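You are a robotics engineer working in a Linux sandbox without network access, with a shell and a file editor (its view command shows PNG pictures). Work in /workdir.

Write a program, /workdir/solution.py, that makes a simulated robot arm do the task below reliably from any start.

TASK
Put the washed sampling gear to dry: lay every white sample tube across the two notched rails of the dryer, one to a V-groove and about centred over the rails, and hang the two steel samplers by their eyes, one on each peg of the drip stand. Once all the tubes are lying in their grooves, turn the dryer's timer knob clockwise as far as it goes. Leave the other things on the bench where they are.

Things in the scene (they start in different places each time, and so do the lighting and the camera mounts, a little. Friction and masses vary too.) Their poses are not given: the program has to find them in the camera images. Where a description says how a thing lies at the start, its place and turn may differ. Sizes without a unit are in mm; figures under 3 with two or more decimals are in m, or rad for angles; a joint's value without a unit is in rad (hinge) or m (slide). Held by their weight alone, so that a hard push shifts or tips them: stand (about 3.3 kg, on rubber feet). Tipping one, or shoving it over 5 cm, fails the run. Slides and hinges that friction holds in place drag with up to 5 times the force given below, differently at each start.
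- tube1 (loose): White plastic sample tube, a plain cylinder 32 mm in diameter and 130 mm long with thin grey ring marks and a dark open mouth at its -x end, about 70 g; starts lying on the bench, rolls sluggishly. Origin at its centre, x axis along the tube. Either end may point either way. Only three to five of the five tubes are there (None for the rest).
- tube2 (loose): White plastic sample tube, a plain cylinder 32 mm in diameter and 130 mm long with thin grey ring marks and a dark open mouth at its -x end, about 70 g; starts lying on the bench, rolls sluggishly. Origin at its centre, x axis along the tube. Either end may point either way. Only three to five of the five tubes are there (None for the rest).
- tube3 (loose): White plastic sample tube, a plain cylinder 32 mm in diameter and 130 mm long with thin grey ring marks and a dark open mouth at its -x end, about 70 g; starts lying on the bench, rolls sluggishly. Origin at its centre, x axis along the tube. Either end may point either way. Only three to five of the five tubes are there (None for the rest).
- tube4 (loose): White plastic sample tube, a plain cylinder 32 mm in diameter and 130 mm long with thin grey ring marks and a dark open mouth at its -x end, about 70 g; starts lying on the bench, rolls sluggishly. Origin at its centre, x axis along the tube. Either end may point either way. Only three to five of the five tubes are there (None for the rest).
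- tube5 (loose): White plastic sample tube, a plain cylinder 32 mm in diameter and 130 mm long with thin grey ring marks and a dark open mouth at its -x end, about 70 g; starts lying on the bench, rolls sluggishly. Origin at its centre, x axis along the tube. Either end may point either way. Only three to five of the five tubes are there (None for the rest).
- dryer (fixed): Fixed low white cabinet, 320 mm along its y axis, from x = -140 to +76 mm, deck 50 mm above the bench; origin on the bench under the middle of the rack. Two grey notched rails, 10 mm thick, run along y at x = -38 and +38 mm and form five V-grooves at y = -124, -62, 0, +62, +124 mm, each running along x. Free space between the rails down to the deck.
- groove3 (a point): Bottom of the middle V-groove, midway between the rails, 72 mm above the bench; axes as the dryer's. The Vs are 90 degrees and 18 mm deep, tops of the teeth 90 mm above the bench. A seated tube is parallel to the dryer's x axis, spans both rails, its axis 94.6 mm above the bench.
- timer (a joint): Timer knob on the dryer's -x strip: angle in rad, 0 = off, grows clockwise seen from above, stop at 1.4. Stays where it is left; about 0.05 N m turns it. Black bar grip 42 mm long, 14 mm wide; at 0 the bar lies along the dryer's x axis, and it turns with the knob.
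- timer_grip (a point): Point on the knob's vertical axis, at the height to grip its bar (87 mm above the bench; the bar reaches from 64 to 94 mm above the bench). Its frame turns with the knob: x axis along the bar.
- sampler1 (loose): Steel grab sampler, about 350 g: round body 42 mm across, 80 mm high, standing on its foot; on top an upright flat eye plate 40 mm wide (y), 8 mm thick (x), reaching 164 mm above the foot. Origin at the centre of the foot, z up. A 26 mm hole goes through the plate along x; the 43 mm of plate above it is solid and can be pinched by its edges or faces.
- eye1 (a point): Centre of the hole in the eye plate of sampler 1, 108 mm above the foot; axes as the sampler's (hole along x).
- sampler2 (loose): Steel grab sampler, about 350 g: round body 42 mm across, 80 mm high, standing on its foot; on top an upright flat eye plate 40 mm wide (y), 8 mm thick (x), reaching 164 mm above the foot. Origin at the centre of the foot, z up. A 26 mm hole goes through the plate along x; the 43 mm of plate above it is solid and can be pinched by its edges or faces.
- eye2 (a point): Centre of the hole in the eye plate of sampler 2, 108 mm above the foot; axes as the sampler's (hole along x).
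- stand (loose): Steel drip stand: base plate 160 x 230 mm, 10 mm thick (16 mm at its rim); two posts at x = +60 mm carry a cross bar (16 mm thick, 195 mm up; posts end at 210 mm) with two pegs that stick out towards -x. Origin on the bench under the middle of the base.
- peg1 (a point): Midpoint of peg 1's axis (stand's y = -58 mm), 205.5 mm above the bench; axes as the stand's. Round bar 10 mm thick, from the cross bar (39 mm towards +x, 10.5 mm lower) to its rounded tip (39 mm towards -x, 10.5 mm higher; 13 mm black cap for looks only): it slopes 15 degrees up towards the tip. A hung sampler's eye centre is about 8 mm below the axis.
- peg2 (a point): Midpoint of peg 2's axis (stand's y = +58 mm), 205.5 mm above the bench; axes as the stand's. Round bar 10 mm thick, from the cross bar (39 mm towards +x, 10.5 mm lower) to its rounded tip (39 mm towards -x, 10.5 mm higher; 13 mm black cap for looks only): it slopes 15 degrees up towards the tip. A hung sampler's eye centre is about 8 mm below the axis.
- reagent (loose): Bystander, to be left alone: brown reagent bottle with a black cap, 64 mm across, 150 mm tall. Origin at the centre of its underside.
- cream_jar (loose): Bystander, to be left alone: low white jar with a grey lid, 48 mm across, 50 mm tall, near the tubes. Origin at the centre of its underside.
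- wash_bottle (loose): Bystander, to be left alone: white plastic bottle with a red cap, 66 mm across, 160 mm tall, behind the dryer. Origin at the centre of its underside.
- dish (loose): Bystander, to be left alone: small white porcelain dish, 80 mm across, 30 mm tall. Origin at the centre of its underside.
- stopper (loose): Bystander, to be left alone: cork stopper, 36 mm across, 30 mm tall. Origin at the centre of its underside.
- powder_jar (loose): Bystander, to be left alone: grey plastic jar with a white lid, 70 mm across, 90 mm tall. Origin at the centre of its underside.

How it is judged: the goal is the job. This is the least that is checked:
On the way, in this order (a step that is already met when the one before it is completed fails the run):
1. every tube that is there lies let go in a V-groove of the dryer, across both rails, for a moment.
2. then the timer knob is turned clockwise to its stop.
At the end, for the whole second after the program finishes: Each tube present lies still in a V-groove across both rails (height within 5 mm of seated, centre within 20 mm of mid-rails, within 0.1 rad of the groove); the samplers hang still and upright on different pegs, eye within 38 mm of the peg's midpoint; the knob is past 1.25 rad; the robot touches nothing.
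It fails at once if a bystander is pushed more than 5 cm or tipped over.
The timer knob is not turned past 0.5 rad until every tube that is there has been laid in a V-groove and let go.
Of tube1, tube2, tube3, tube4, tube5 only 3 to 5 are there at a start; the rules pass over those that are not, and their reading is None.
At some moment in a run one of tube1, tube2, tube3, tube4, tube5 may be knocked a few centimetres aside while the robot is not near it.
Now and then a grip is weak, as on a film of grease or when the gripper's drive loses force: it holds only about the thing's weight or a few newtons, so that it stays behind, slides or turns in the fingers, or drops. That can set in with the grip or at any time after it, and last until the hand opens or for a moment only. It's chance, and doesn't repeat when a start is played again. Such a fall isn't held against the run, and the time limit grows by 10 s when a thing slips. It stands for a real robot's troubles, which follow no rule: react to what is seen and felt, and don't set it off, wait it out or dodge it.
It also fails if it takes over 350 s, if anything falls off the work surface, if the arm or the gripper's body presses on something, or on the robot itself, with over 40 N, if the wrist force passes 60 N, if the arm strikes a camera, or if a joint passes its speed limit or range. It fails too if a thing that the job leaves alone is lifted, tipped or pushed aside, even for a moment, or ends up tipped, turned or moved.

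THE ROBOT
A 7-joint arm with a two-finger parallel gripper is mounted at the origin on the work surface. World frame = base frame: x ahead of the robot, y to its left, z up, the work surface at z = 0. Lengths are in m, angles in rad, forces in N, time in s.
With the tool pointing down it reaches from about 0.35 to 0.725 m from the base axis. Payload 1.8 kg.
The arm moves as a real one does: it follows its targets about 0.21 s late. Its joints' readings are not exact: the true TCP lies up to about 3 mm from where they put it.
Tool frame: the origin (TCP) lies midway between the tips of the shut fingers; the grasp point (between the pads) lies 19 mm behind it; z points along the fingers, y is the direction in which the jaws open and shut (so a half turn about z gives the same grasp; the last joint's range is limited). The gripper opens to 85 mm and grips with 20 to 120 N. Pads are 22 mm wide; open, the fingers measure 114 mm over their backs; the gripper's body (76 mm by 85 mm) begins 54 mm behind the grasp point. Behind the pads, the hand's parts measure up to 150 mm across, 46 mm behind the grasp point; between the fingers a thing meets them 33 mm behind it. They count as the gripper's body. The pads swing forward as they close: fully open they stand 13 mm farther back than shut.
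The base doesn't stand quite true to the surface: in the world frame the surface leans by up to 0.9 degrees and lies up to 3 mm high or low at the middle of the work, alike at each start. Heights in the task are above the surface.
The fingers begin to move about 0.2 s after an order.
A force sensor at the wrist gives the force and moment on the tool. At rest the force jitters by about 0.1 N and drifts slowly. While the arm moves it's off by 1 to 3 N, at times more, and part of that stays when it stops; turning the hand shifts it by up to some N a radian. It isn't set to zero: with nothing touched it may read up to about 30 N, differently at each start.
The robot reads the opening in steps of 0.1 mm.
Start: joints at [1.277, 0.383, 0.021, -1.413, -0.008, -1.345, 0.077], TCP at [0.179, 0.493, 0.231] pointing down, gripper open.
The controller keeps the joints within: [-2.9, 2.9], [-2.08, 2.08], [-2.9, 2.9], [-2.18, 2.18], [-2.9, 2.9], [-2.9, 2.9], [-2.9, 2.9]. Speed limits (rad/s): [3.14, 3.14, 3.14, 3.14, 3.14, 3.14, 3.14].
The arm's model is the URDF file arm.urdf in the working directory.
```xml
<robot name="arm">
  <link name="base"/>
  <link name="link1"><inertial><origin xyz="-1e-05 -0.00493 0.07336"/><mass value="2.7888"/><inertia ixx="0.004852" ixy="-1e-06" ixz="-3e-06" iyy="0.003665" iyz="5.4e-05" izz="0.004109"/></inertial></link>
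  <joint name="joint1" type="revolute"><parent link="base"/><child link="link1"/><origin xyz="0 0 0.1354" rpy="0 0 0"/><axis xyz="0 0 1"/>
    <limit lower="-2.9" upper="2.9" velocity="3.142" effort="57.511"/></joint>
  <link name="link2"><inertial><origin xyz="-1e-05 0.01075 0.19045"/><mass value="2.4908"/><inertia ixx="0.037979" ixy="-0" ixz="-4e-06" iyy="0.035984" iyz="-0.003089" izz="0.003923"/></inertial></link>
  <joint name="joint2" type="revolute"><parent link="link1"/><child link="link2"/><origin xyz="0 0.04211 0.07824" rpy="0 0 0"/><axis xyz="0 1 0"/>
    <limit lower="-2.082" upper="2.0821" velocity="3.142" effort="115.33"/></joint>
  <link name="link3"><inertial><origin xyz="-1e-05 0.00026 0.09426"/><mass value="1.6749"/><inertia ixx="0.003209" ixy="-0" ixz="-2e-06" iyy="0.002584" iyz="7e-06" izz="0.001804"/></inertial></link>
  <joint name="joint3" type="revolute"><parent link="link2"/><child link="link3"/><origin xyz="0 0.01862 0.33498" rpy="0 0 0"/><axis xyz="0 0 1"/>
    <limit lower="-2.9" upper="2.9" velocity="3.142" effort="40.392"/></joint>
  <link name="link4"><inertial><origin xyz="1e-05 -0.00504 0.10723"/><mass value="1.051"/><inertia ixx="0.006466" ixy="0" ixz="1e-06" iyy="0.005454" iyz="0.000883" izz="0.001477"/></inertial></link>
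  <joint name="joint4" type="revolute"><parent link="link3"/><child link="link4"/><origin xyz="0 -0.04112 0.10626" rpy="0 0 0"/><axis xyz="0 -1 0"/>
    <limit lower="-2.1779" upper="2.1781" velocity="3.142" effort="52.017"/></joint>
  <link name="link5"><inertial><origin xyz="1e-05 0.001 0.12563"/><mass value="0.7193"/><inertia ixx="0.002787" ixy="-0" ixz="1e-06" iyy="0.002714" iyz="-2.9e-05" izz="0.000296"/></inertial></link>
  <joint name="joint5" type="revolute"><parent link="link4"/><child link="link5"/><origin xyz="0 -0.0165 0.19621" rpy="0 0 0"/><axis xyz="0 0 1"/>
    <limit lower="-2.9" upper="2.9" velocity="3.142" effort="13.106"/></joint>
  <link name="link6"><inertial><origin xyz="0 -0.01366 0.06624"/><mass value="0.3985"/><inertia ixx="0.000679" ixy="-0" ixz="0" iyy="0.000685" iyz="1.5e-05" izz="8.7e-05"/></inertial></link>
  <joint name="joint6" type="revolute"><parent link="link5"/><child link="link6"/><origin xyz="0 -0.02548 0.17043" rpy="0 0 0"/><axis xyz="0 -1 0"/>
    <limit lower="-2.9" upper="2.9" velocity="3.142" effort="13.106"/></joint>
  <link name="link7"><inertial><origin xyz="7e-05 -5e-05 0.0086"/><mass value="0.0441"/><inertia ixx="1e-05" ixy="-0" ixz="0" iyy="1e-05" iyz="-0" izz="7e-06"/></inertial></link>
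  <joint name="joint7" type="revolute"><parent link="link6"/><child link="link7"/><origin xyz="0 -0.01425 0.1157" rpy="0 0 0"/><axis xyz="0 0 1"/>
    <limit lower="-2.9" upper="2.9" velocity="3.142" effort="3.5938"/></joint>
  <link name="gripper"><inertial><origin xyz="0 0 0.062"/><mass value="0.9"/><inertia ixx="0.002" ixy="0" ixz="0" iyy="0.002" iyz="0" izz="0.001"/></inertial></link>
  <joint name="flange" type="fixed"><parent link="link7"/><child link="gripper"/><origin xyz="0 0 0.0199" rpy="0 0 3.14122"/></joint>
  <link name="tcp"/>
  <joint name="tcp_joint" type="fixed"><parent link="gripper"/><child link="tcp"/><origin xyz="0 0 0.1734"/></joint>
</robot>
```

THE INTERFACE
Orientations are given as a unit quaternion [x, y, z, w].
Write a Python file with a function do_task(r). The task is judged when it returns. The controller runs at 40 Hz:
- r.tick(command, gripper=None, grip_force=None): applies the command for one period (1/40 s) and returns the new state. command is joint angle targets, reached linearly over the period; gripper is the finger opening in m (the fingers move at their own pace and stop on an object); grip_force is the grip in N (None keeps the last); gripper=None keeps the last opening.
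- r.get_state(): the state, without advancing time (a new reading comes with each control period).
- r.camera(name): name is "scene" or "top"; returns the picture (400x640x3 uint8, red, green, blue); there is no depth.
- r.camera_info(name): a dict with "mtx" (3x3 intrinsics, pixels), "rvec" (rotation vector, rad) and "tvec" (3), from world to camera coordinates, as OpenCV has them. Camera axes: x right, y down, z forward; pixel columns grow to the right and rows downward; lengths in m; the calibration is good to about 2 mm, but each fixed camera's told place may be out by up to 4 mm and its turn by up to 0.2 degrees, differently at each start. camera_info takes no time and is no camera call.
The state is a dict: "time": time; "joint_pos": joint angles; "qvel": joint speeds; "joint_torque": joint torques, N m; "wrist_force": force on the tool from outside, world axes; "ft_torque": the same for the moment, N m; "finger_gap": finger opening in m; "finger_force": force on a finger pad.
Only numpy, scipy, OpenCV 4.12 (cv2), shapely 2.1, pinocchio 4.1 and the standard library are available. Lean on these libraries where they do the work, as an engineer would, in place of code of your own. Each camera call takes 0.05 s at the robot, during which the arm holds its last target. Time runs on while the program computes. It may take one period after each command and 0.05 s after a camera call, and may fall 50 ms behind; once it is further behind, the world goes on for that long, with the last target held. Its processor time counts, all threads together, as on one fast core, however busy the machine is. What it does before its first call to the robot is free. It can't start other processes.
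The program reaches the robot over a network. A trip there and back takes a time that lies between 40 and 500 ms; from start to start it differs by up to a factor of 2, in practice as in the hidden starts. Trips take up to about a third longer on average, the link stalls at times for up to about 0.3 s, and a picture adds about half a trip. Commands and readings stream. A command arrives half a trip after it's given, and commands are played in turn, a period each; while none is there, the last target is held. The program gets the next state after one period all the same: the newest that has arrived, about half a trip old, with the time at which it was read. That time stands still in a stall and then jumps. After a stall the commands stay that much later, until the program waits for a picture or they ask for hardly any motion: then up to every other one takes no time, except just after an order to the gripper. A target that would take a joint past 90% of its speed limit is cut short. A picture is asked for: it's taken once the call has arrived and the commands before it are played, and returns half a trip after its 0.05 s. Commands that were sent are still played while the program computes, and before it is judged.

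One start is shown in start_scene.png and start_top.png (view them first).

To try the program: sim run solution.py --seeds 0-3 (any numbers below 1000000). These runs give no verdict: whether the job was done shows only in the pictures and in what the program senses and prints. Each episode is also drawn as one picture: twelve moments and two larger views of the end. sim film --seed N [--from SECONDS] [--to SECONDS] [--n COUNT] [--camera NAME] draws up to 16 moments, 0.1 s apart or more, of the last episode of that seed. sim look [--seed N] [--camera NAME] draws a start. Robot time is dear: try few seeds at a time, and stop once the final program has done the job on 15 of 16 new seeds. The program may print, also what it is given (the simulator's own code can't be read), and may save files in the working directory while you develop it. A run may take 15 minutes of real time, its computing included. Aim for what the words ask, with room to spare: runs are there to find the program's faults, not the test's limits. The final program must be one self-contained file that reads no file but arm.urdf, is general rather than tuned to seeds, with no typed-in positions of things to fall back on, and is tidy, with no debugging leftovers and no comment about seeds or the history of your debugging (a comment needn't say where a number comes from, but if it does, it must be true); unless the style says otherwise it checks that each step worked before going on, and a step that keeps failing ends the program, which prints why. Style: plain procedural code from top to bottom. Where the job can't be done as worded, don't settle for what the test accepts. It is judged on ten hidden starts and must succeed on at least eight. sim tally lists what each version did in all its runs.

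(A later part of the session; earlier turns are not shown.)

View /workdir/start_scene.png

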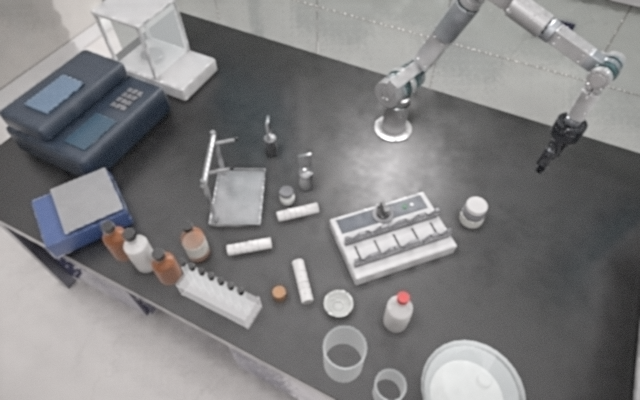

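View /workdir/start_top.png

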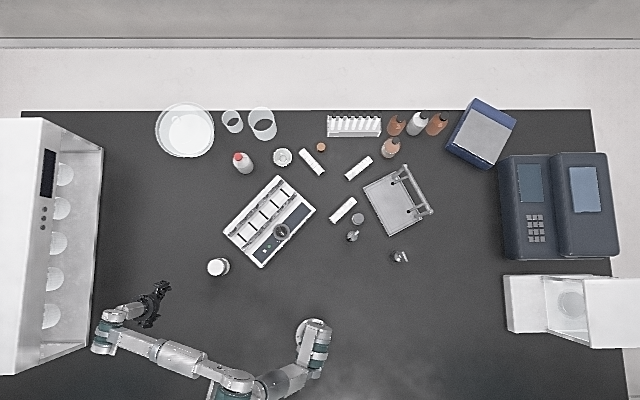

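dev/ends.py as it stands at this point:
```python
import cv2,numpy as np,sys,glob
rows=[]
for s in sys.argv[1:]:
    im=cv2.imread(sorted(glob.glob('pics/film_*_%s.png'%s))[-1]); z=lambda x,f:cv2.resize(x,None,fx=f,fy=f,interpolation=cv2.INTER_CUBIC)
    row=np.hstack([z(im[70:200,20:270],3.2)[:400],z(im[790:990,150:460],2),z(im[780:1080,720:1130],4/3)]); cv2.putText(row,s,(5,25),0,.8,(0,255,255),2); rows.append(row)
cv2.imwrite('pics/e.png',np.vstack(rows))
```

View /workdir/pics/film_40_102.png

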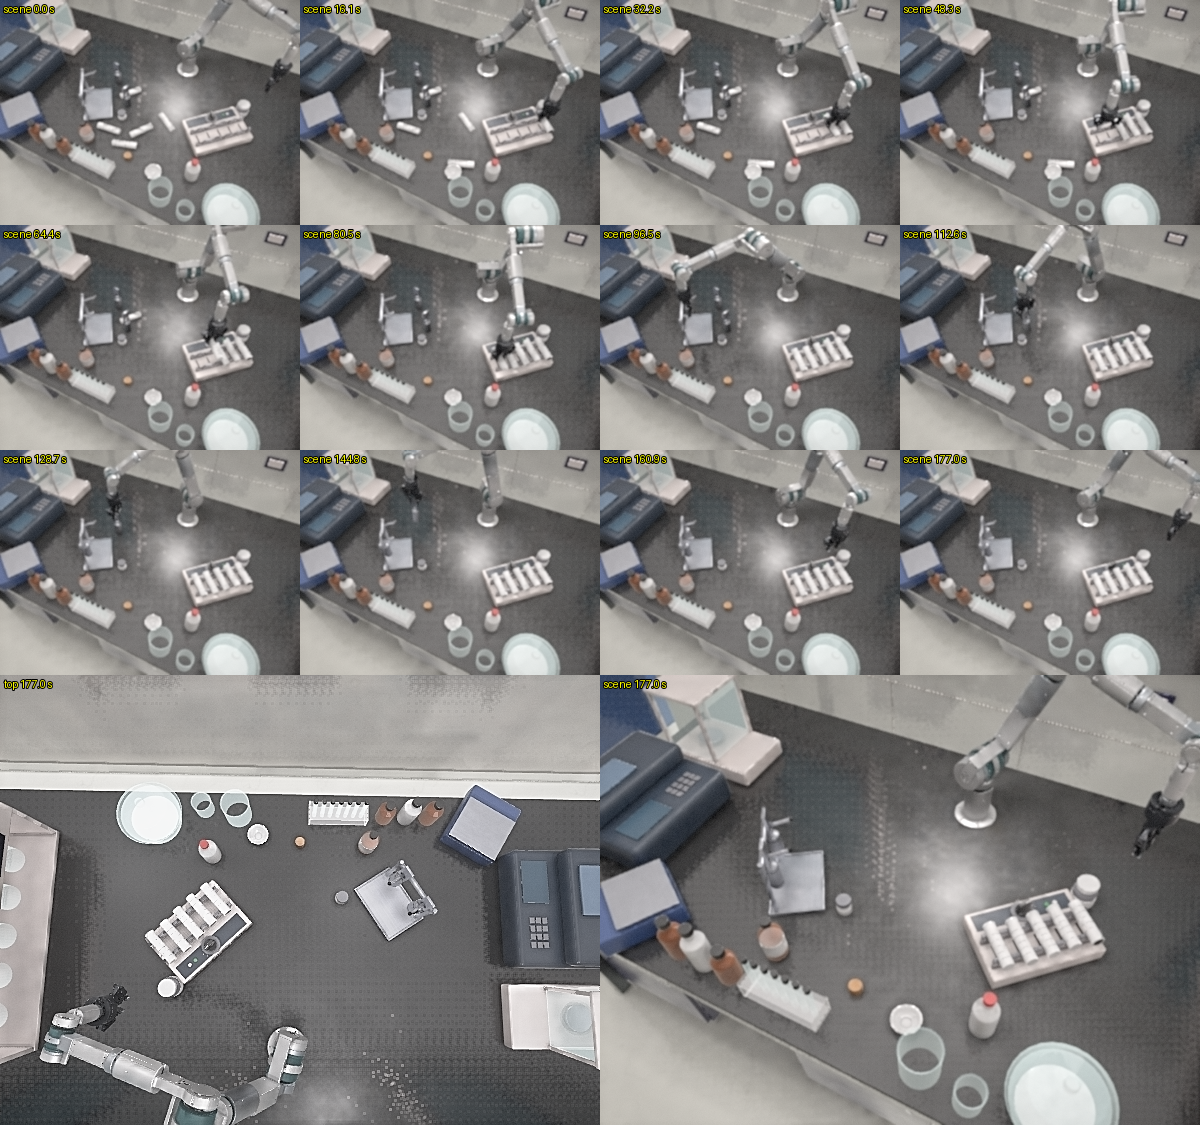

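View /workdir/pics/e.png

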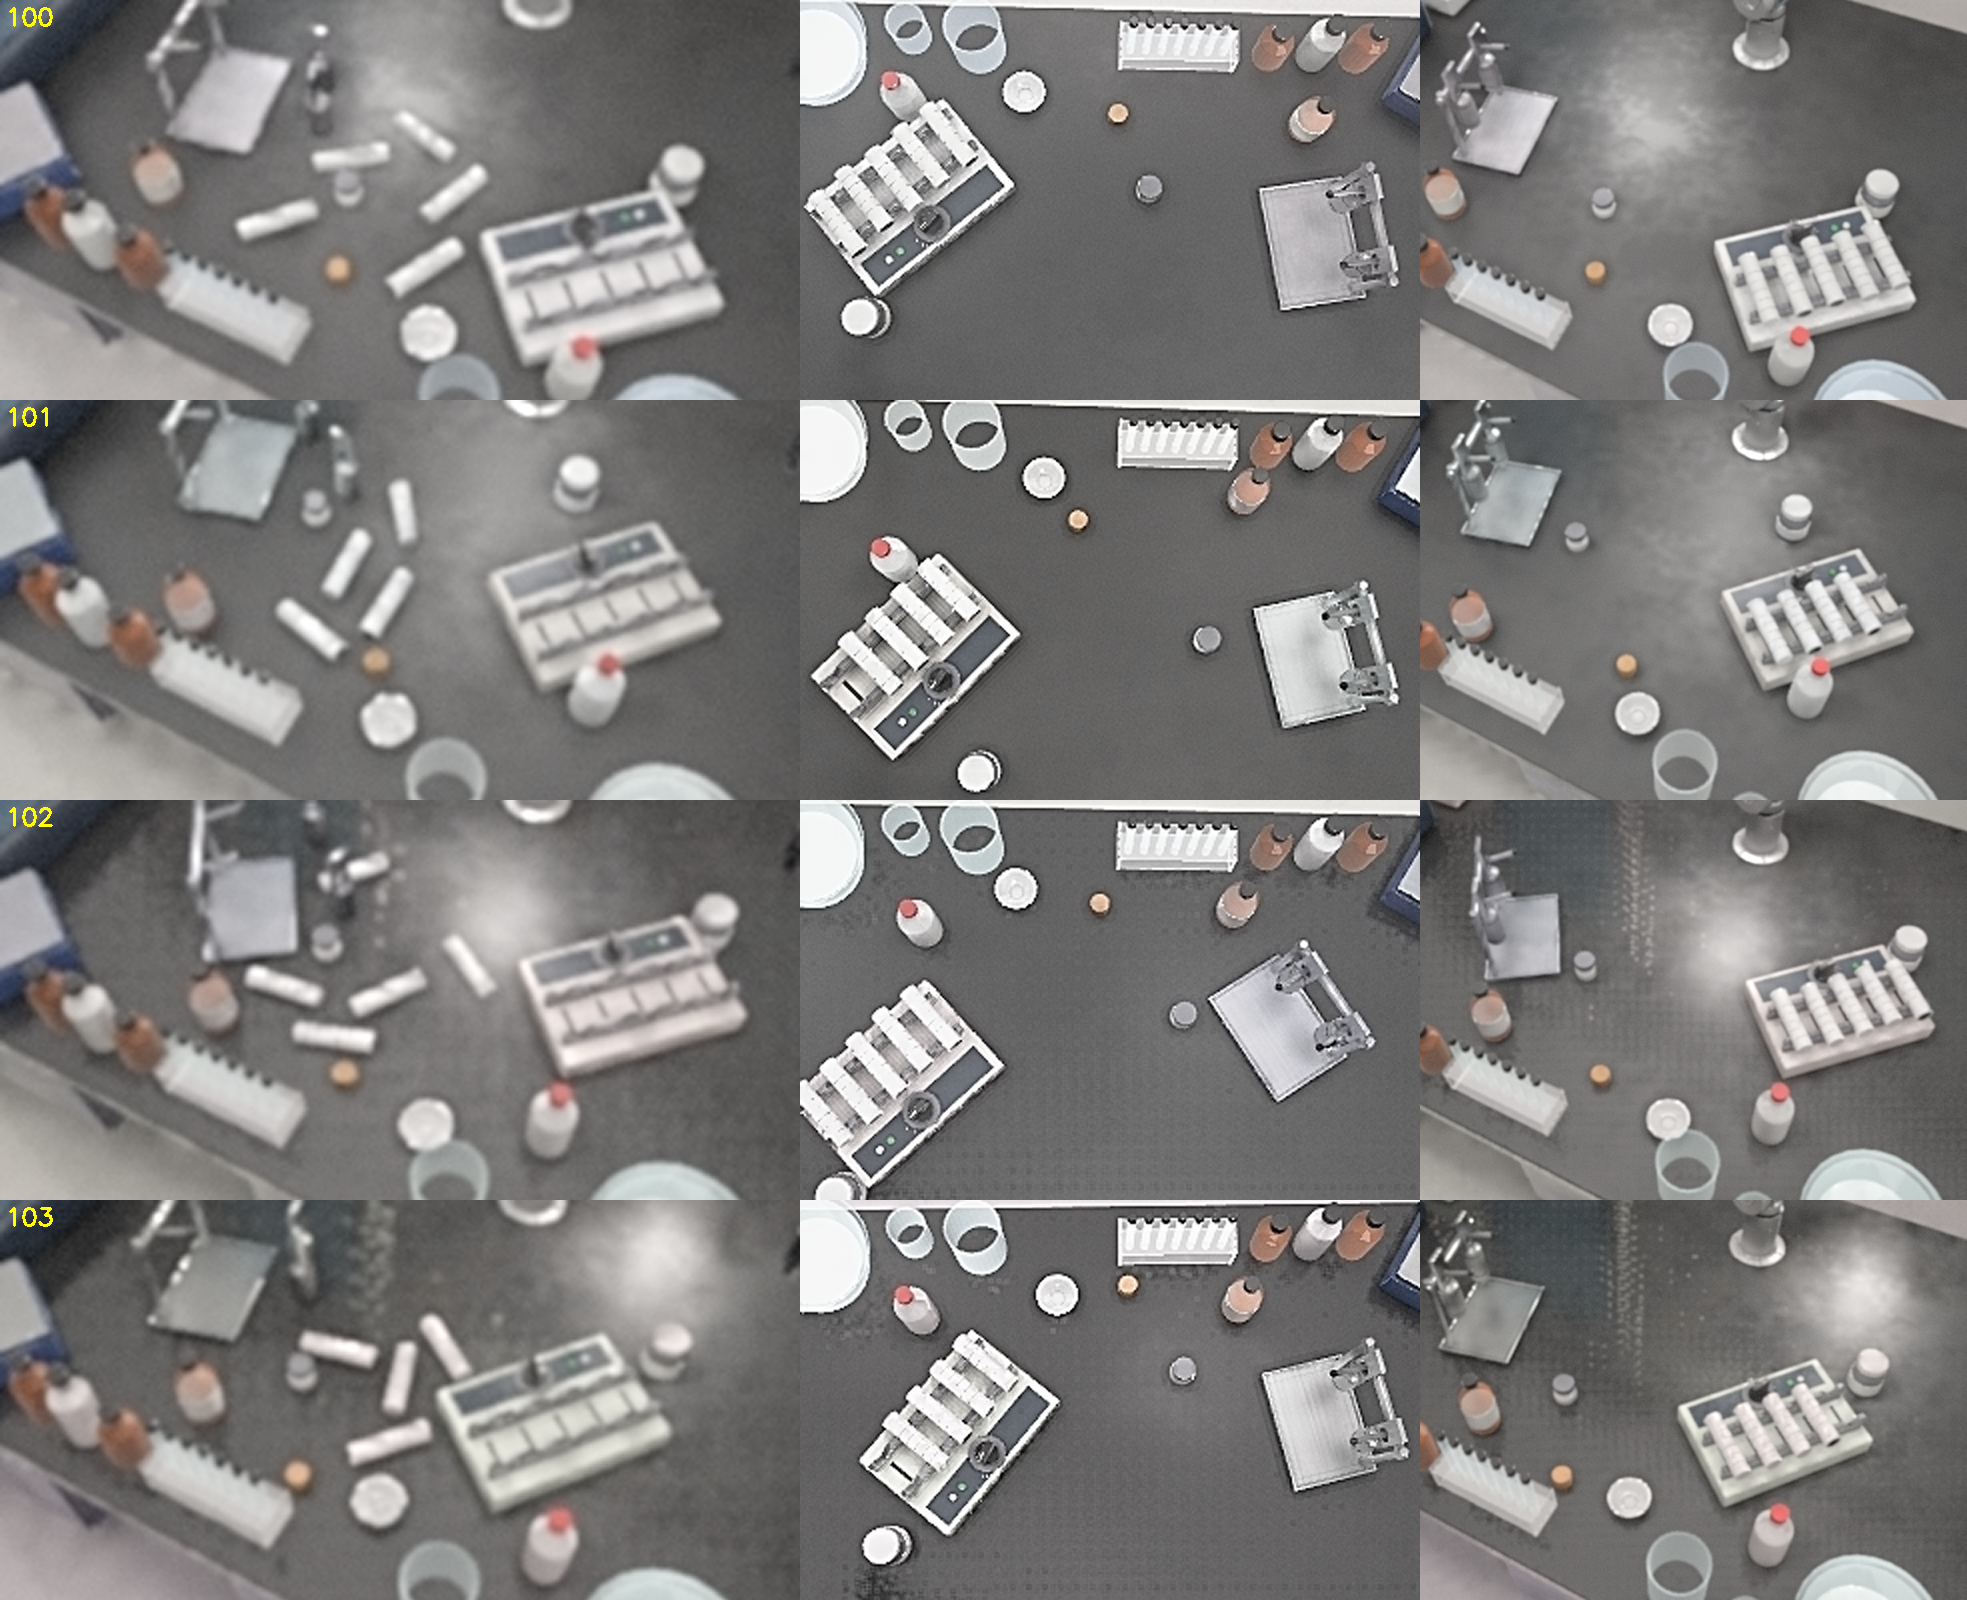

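```bash
cd /workdir; sim run solution.py --seeds 104-107; sim tally | tail -1; python3 dev/ends.py 104 105 106 107
```

View /workdir/pics/e.png

```text
seed 104: ran (174.42 s, 4.74 s of it while the program computed)
  peaks (forces smoothed over 0.04 s; joint_speed as a share of its limit): {'wrist_N': 6.65, 'joint_speed': 0.59}
  printed:
    done: the samplers hang, the tubes lie in their grooves and the timer is at its stop
seed 105: ran (156.55 s, 19.04 s of it while the program computed)
  peaks (forces smoothed over 0.04 s; joint_speed as a share of its limit): {'wrist_N': 8.75, 'joint_speed': 0.59}
  printed:
    a tube is not where it should be
    a tube is out of sight
    a tube is out of sight
    a tube is out of sight
    a tube is out of sight
    a tube is out of sight
    a tube is out of sight
    a tube is out of sight
    a tube is out of sight
    a tube is out of sight
    stopped: laying the tubes keeps failing
seed 106: ran (158.15 s, 6.27 s of it while the program computed)
  peaks (forces smoothed over 0.04 s; joint_speed as a share of its limit): {'wrist_N': 7.1, 'joint_speed': 0.59}
  printed:
    done: the samplers hang, the tubes lie in their grooves and the timer is at its stop
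seed 107: ran (155.8 s, 5.56 s of it while the program computed)
  peaks (forces smoothed over 0.04 s; joint_speed as a share of its limit): {'wrist_N': 6.72, 'joint_speed': 0.6}
  printed:
    done: the samplers hang, the tubes lie in their grooves and the timer is at its stop
seed 104 drawn, picture: /workdir/pics/film_44_104.png
seed 105 drawn, picture: /workdir/pics/film_44_105.png
seed 106 drawn, picture: /workdir/pics/film_44_106.png
seed 107 drawn, picture: /workdir/pics/film_44_107.png
4 run
version 10, solution.py as it stands: 8 runs, on seeds 100-107; peak wrist force 16 N, highest fall 4 mm, largest shift of a thing to be left alone 4 mm
```

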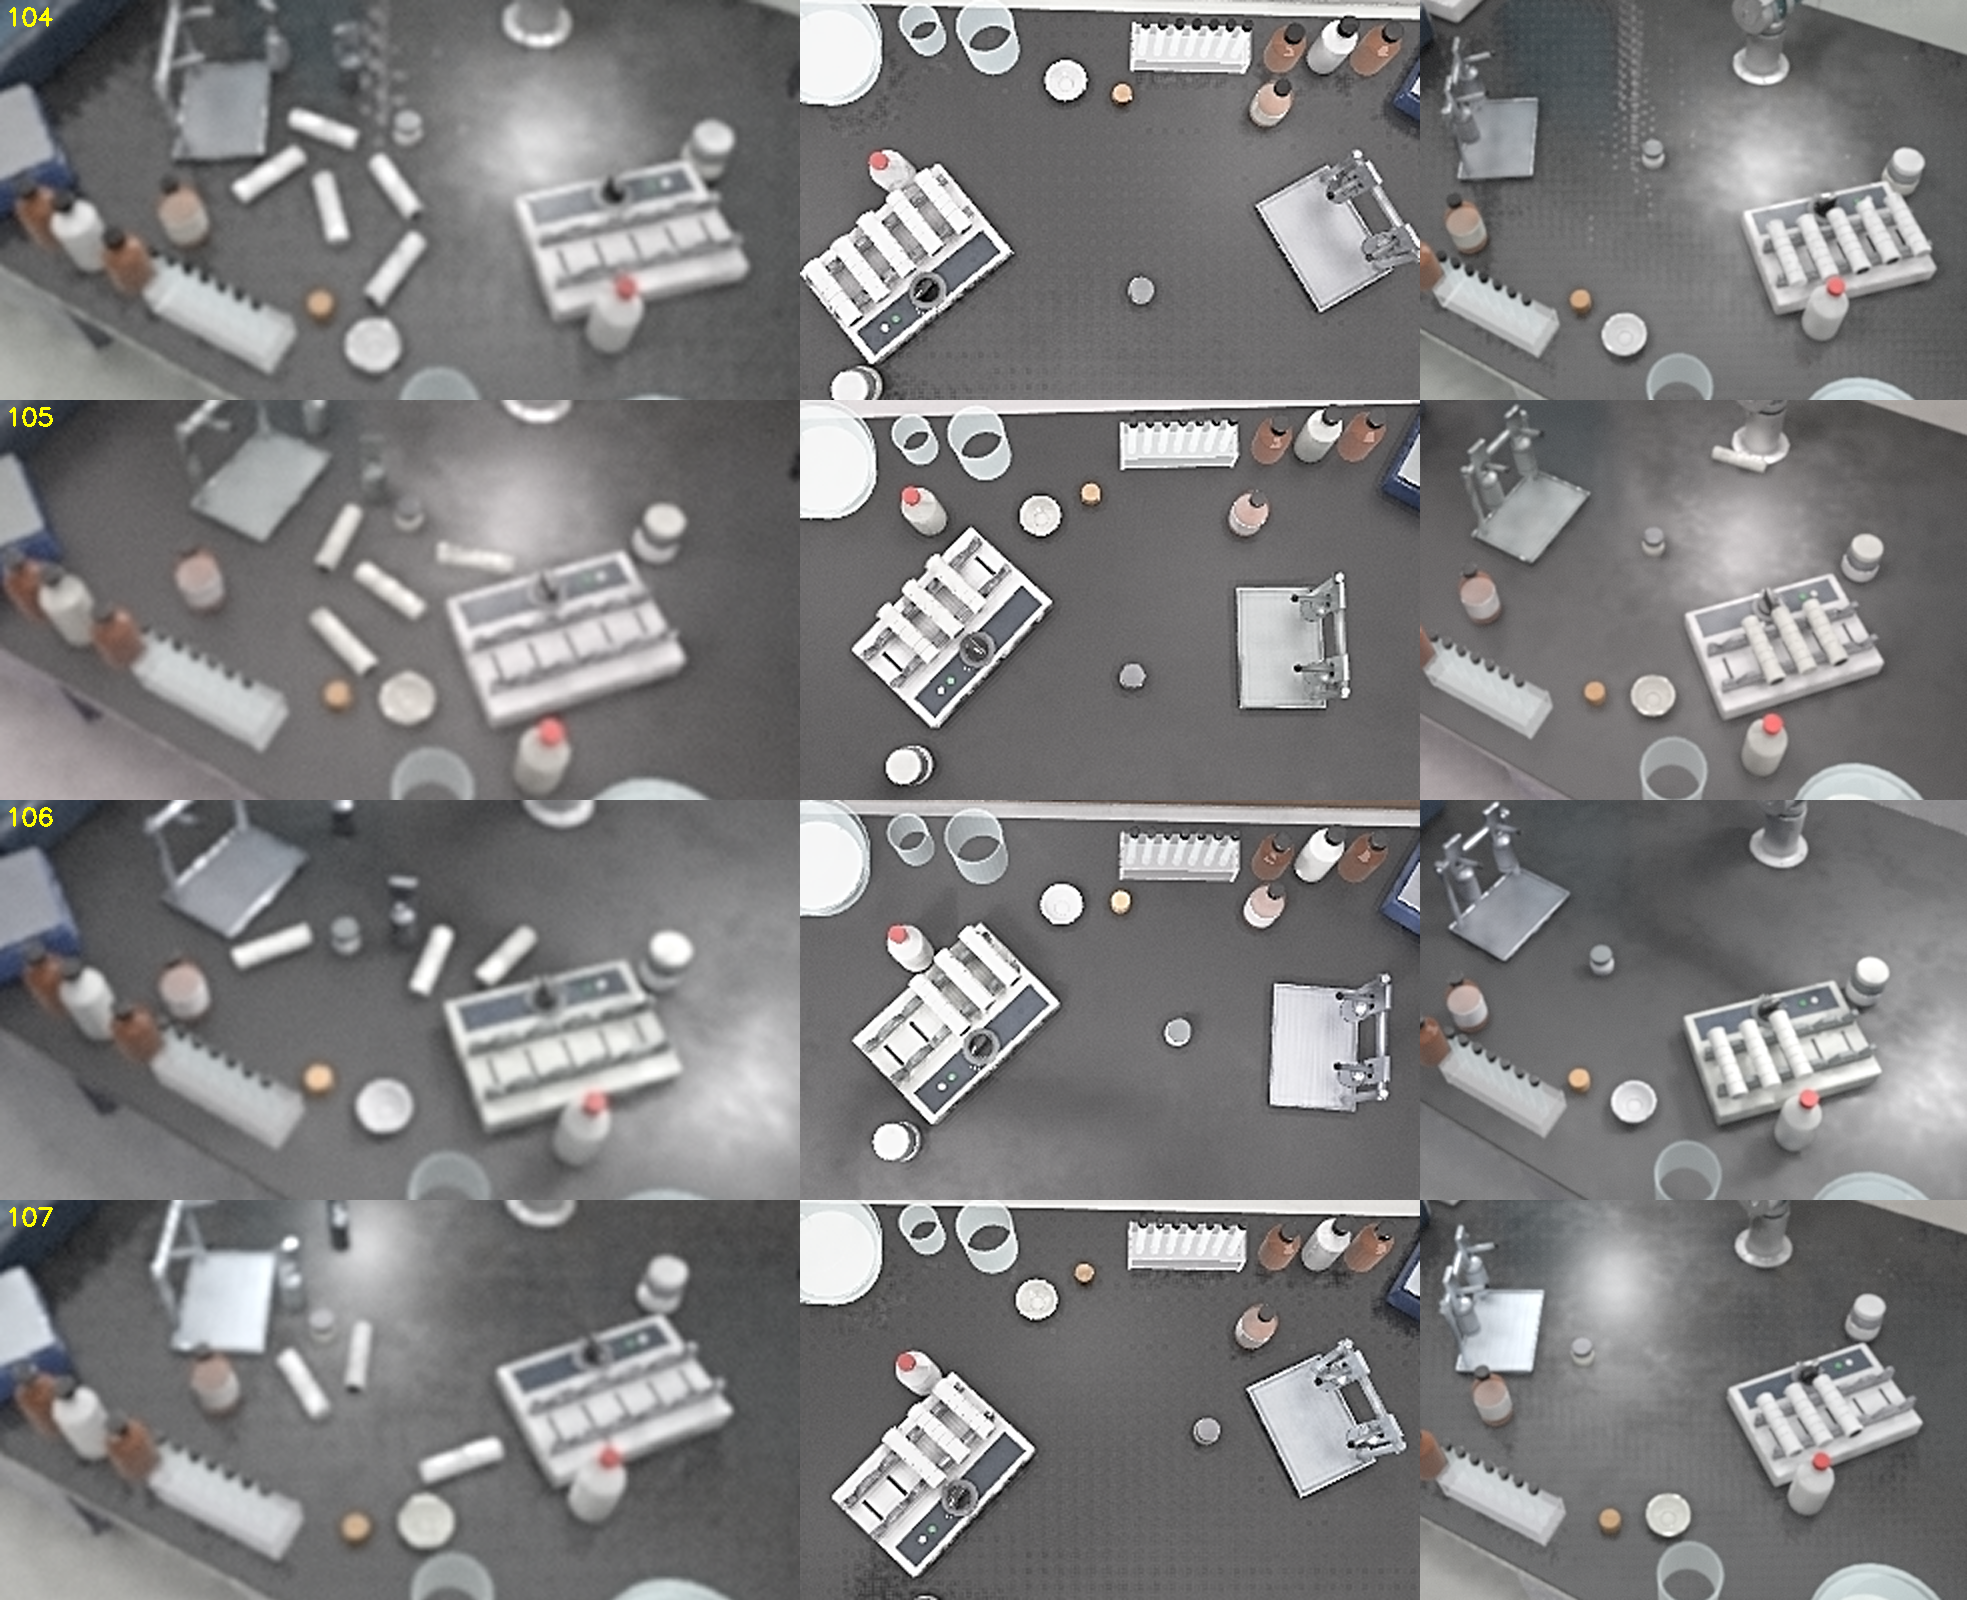

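View /workdir/pics/film_44_105.png

```bash
cd /workdir; sim run solution.py --seeds 108-111; sim tally | tail -1; python3 dev/ends.py 108 109 110 111
```

View /workdir/pics/e.png

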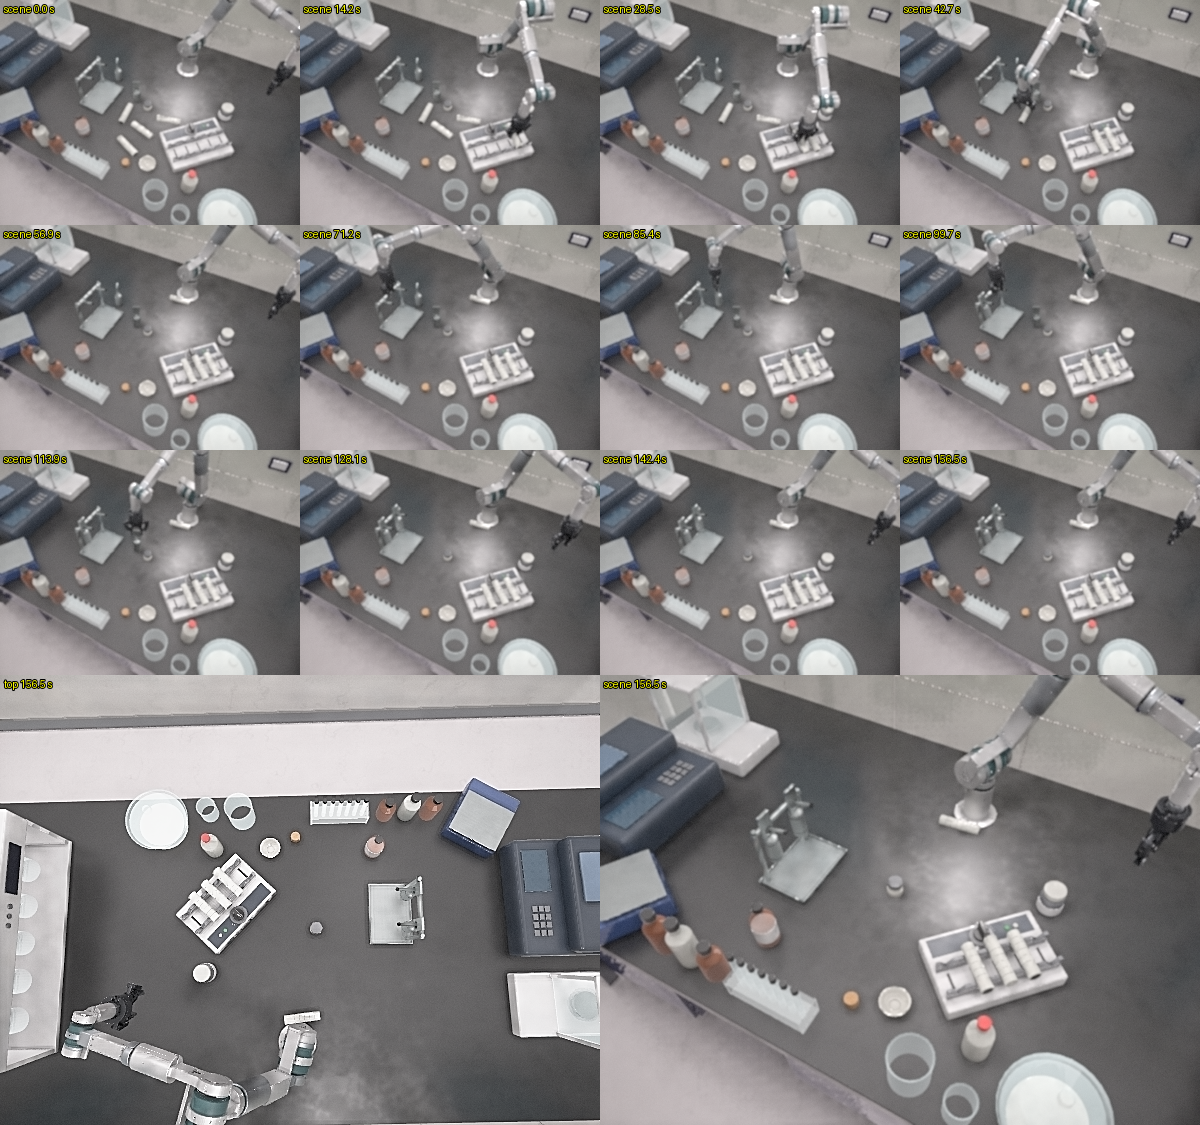

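```text
seed 108: ran (166.25 s, 4.02 s of it while the program computed)
  peaks (forces smoothed over 0.04 s; joint_speed as a share of its limit): {'wrist_N': 8.41, 'joint_speed': 0.6}
  printed:
    done: the samplers hang, the tubes lie in their grooves and the timer is at its stop
seed 109: ran (135.97 s, 4.81 s of it while the program computed)
  peaks (forces smoothed over 0.04 s; joint_speed as a share of its limit): {'wrist_N': 9.64, 'joint_speed': 0.59}
  printed:
    done: the samplers hang, the tubes lie in their grooves and the timer is at its stop
seed 110: ran (180.89 s, 4.5 s of it while the program computed)
  peaks (forces smoothed over 0.04 s; joint_speed as a share of its limit): {'wrist_N': 7.05, 'joint_speed': 0.59}
  printed:
    done: the samplers hang, the tubes lie in their grooves and the timer is at its stop
seed 111: ran (166.47 s, 8.64 s of it while the program computed)
  peaks (forces smoothed over 0.04 s; joint_speed as a share of its limit): {'wrist_N': 6.41, 'joint_speed': 0.59}
  printed:
    a tube is not where it should be
    done: the samplers hang, the tubes lie in their grooves and the timer is at its stop
seed 108 drawn, picture: /workdir/pics/film_48_108.png
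seed 109 drawn, picture: /workdir/pics/film_48_109.png
seed 110 drawn, picture: /workdir/pics/film_48_110.png
seed 111 drawn, picture: /workdir/pics/film_48_111.png
4 run
version 10, solution.py as it stands: 12 runs, on seeds 100-111; peak wrist force 16 N, highest fall 4 mm, largest shift of a thing to be left alone 4 mm
```

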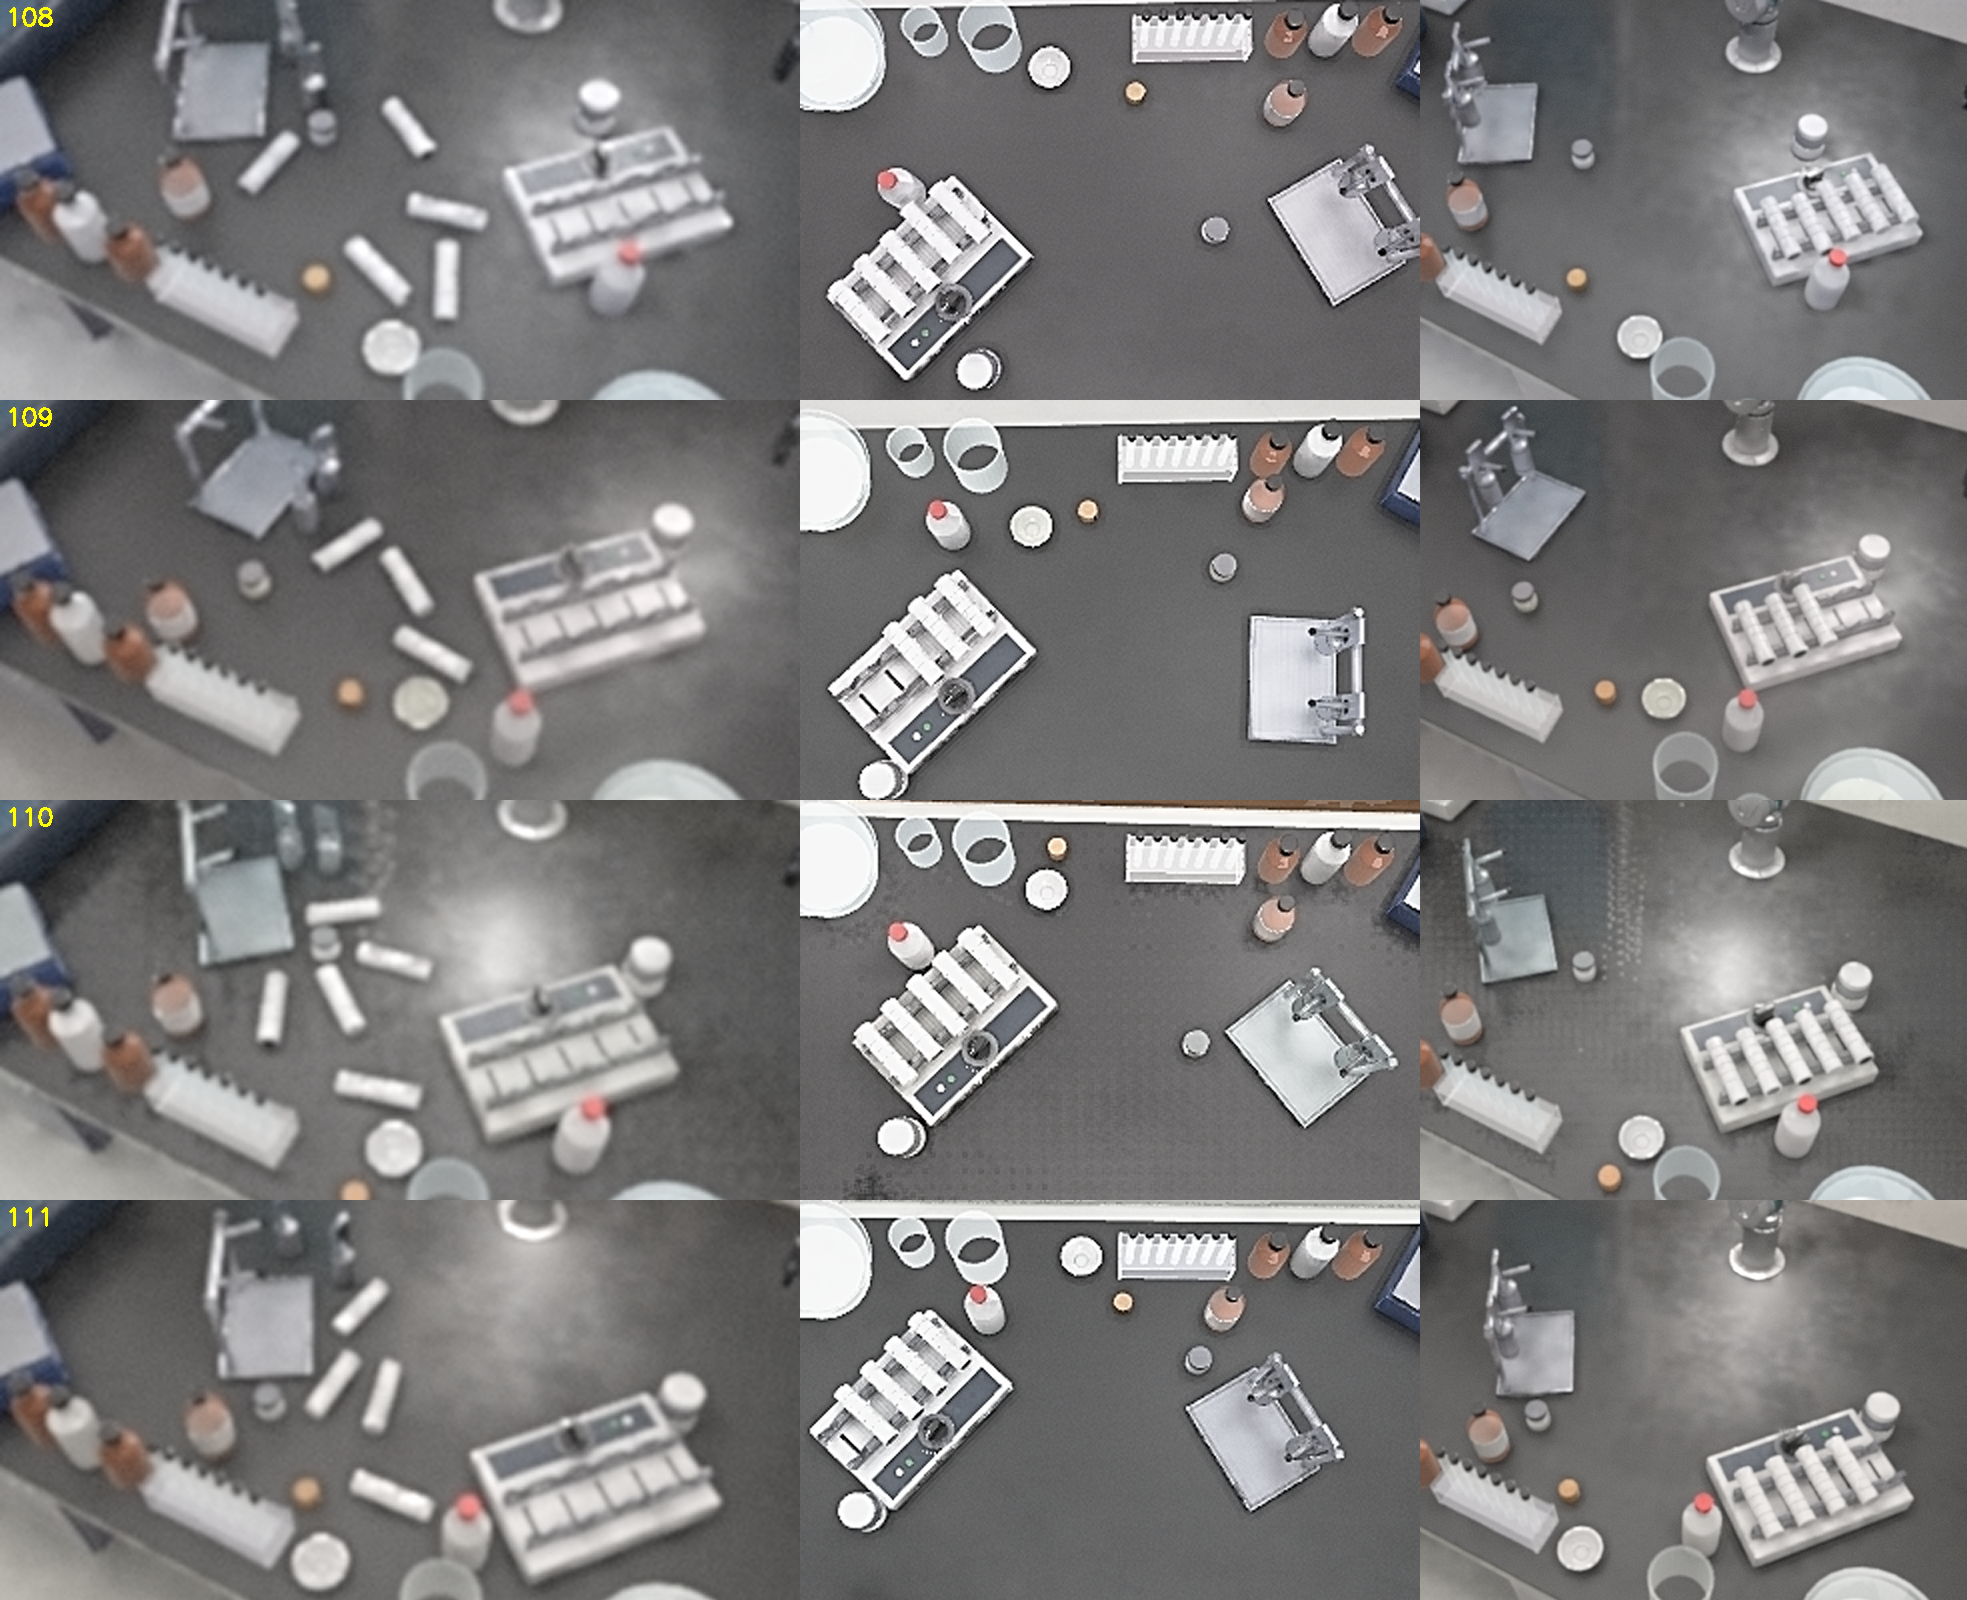

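```bash
cd /workdir; sim run solution.py --seeds 112-115; sim tally | tail -1; python3 dev/ends.py 112 113 114 115
```

View /workdir/pics/e.png

```text
seed 112: ran (177.48 s, 3.68 s of it while the program computed)
  peaks (forces smoothed over 0.04 s; joint_speed as a share of its limit): {'wrist_N': 15.62, 'joint_speed': 0.59}
  printed:
    the grip is weak
    the grip is weak
    done: the samplers hang, the tubes lie in their grooves and the timer is at its stop
seed 113: ran (173.66 s, 3.63 s of it while the program computed)
  peaks (forces smoothed over 0.04 s; joint_speed as a share of its limit): {'wrist_N': 10.2, 'joint_speed': 0.59}
  printed:
    the grip is weak
    done: the samplers hang, the tubes lie in their grooves and the timer is at its stop
seed 114: ran (173.74 s, 9.53 s of it while the program computed)
  peaks (forces smoothed over 0.04 s; joint_speed as a share of its limit): {'wrist_N': 6.42, 'joint_speed': 0.59}
  printed:
    the grip is weak
    a tube is not where it should be
    the grip is weak
    pushing a hemmed-in tube into the open
    done: the samplers hang, the tubes lie in their grooves and the timer is at its stop
seed 115: ran (151.35 s, 4.24 s of it while the program computed)
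  peaks (forces smoothed over 0.04 s; joint_speed as a share of its limit): {'wrist_N': 8.44, 'joint_speed': 0.59}
  printed:
    done: the samplers hang, the tubes lie in their grooves and the timer is at its stop
seed 112 drawn, picture: /workdir/pics/film_52_112.png
seed 113 drawn, picture: /workdir/pics/film_52_113.png
seed 114 drawn, picture: /workdir/pics/film_52_114.png
seed 115 drawn, picture: /workdir/pics/film_52_115.png
4 run
version 10, solution.py as it stands: 16 runs, on seeds 100-115; peak wrist force 16 N, highest fall 4 mm, largest shift of a thing to be left alone 4 mm
```

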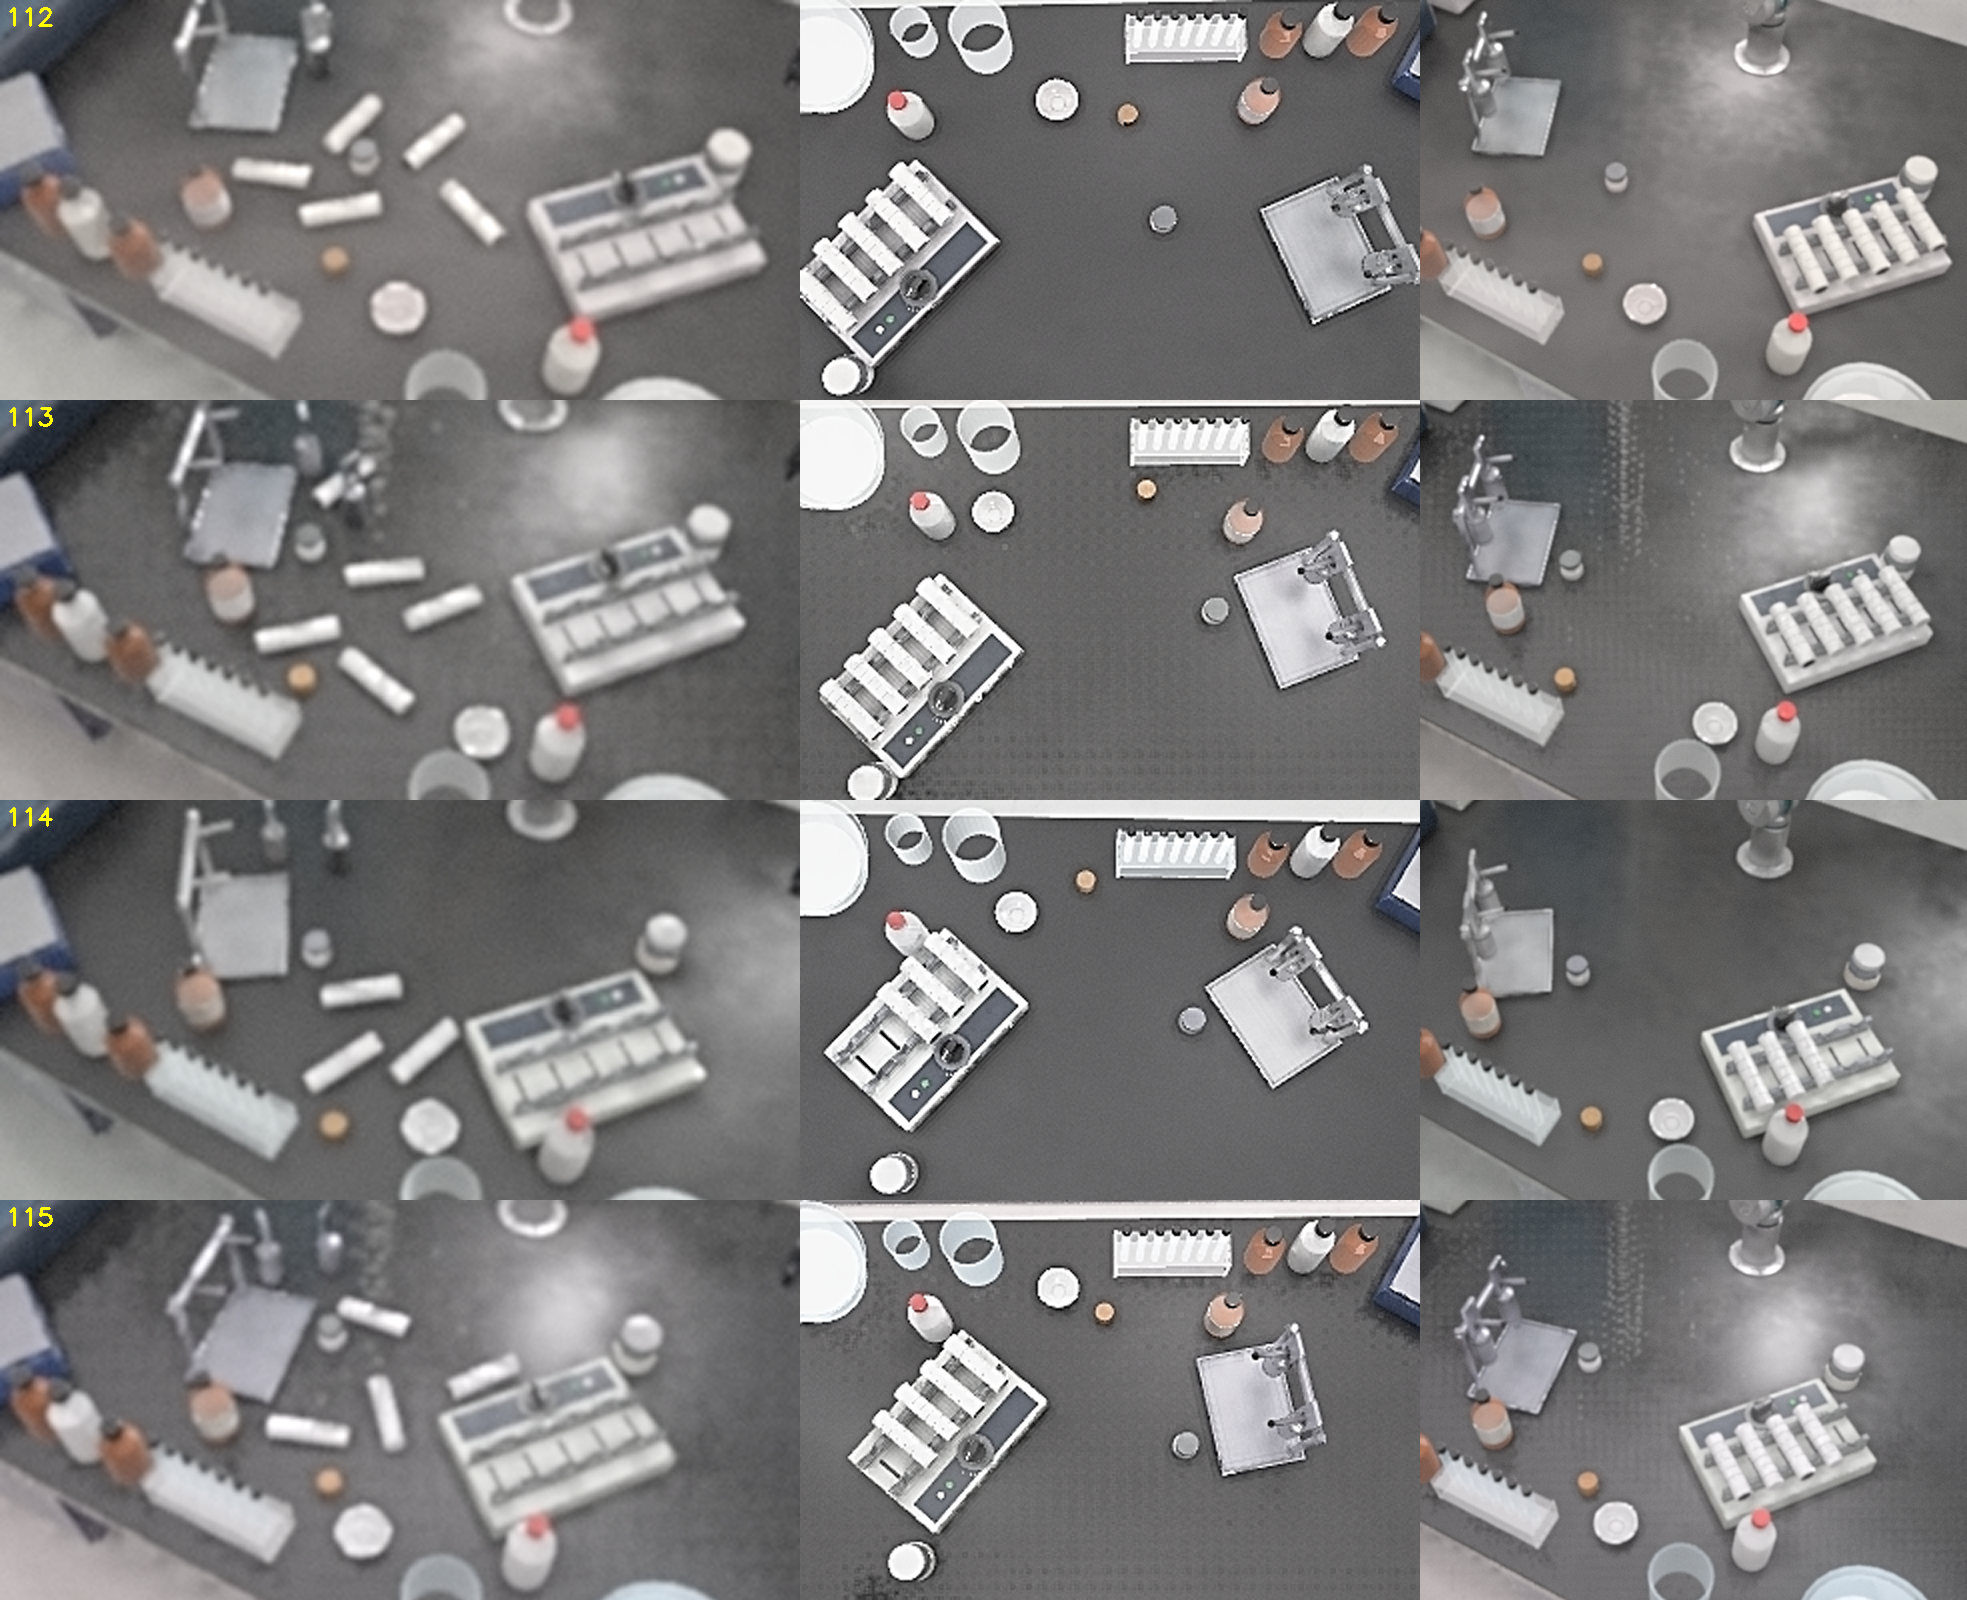

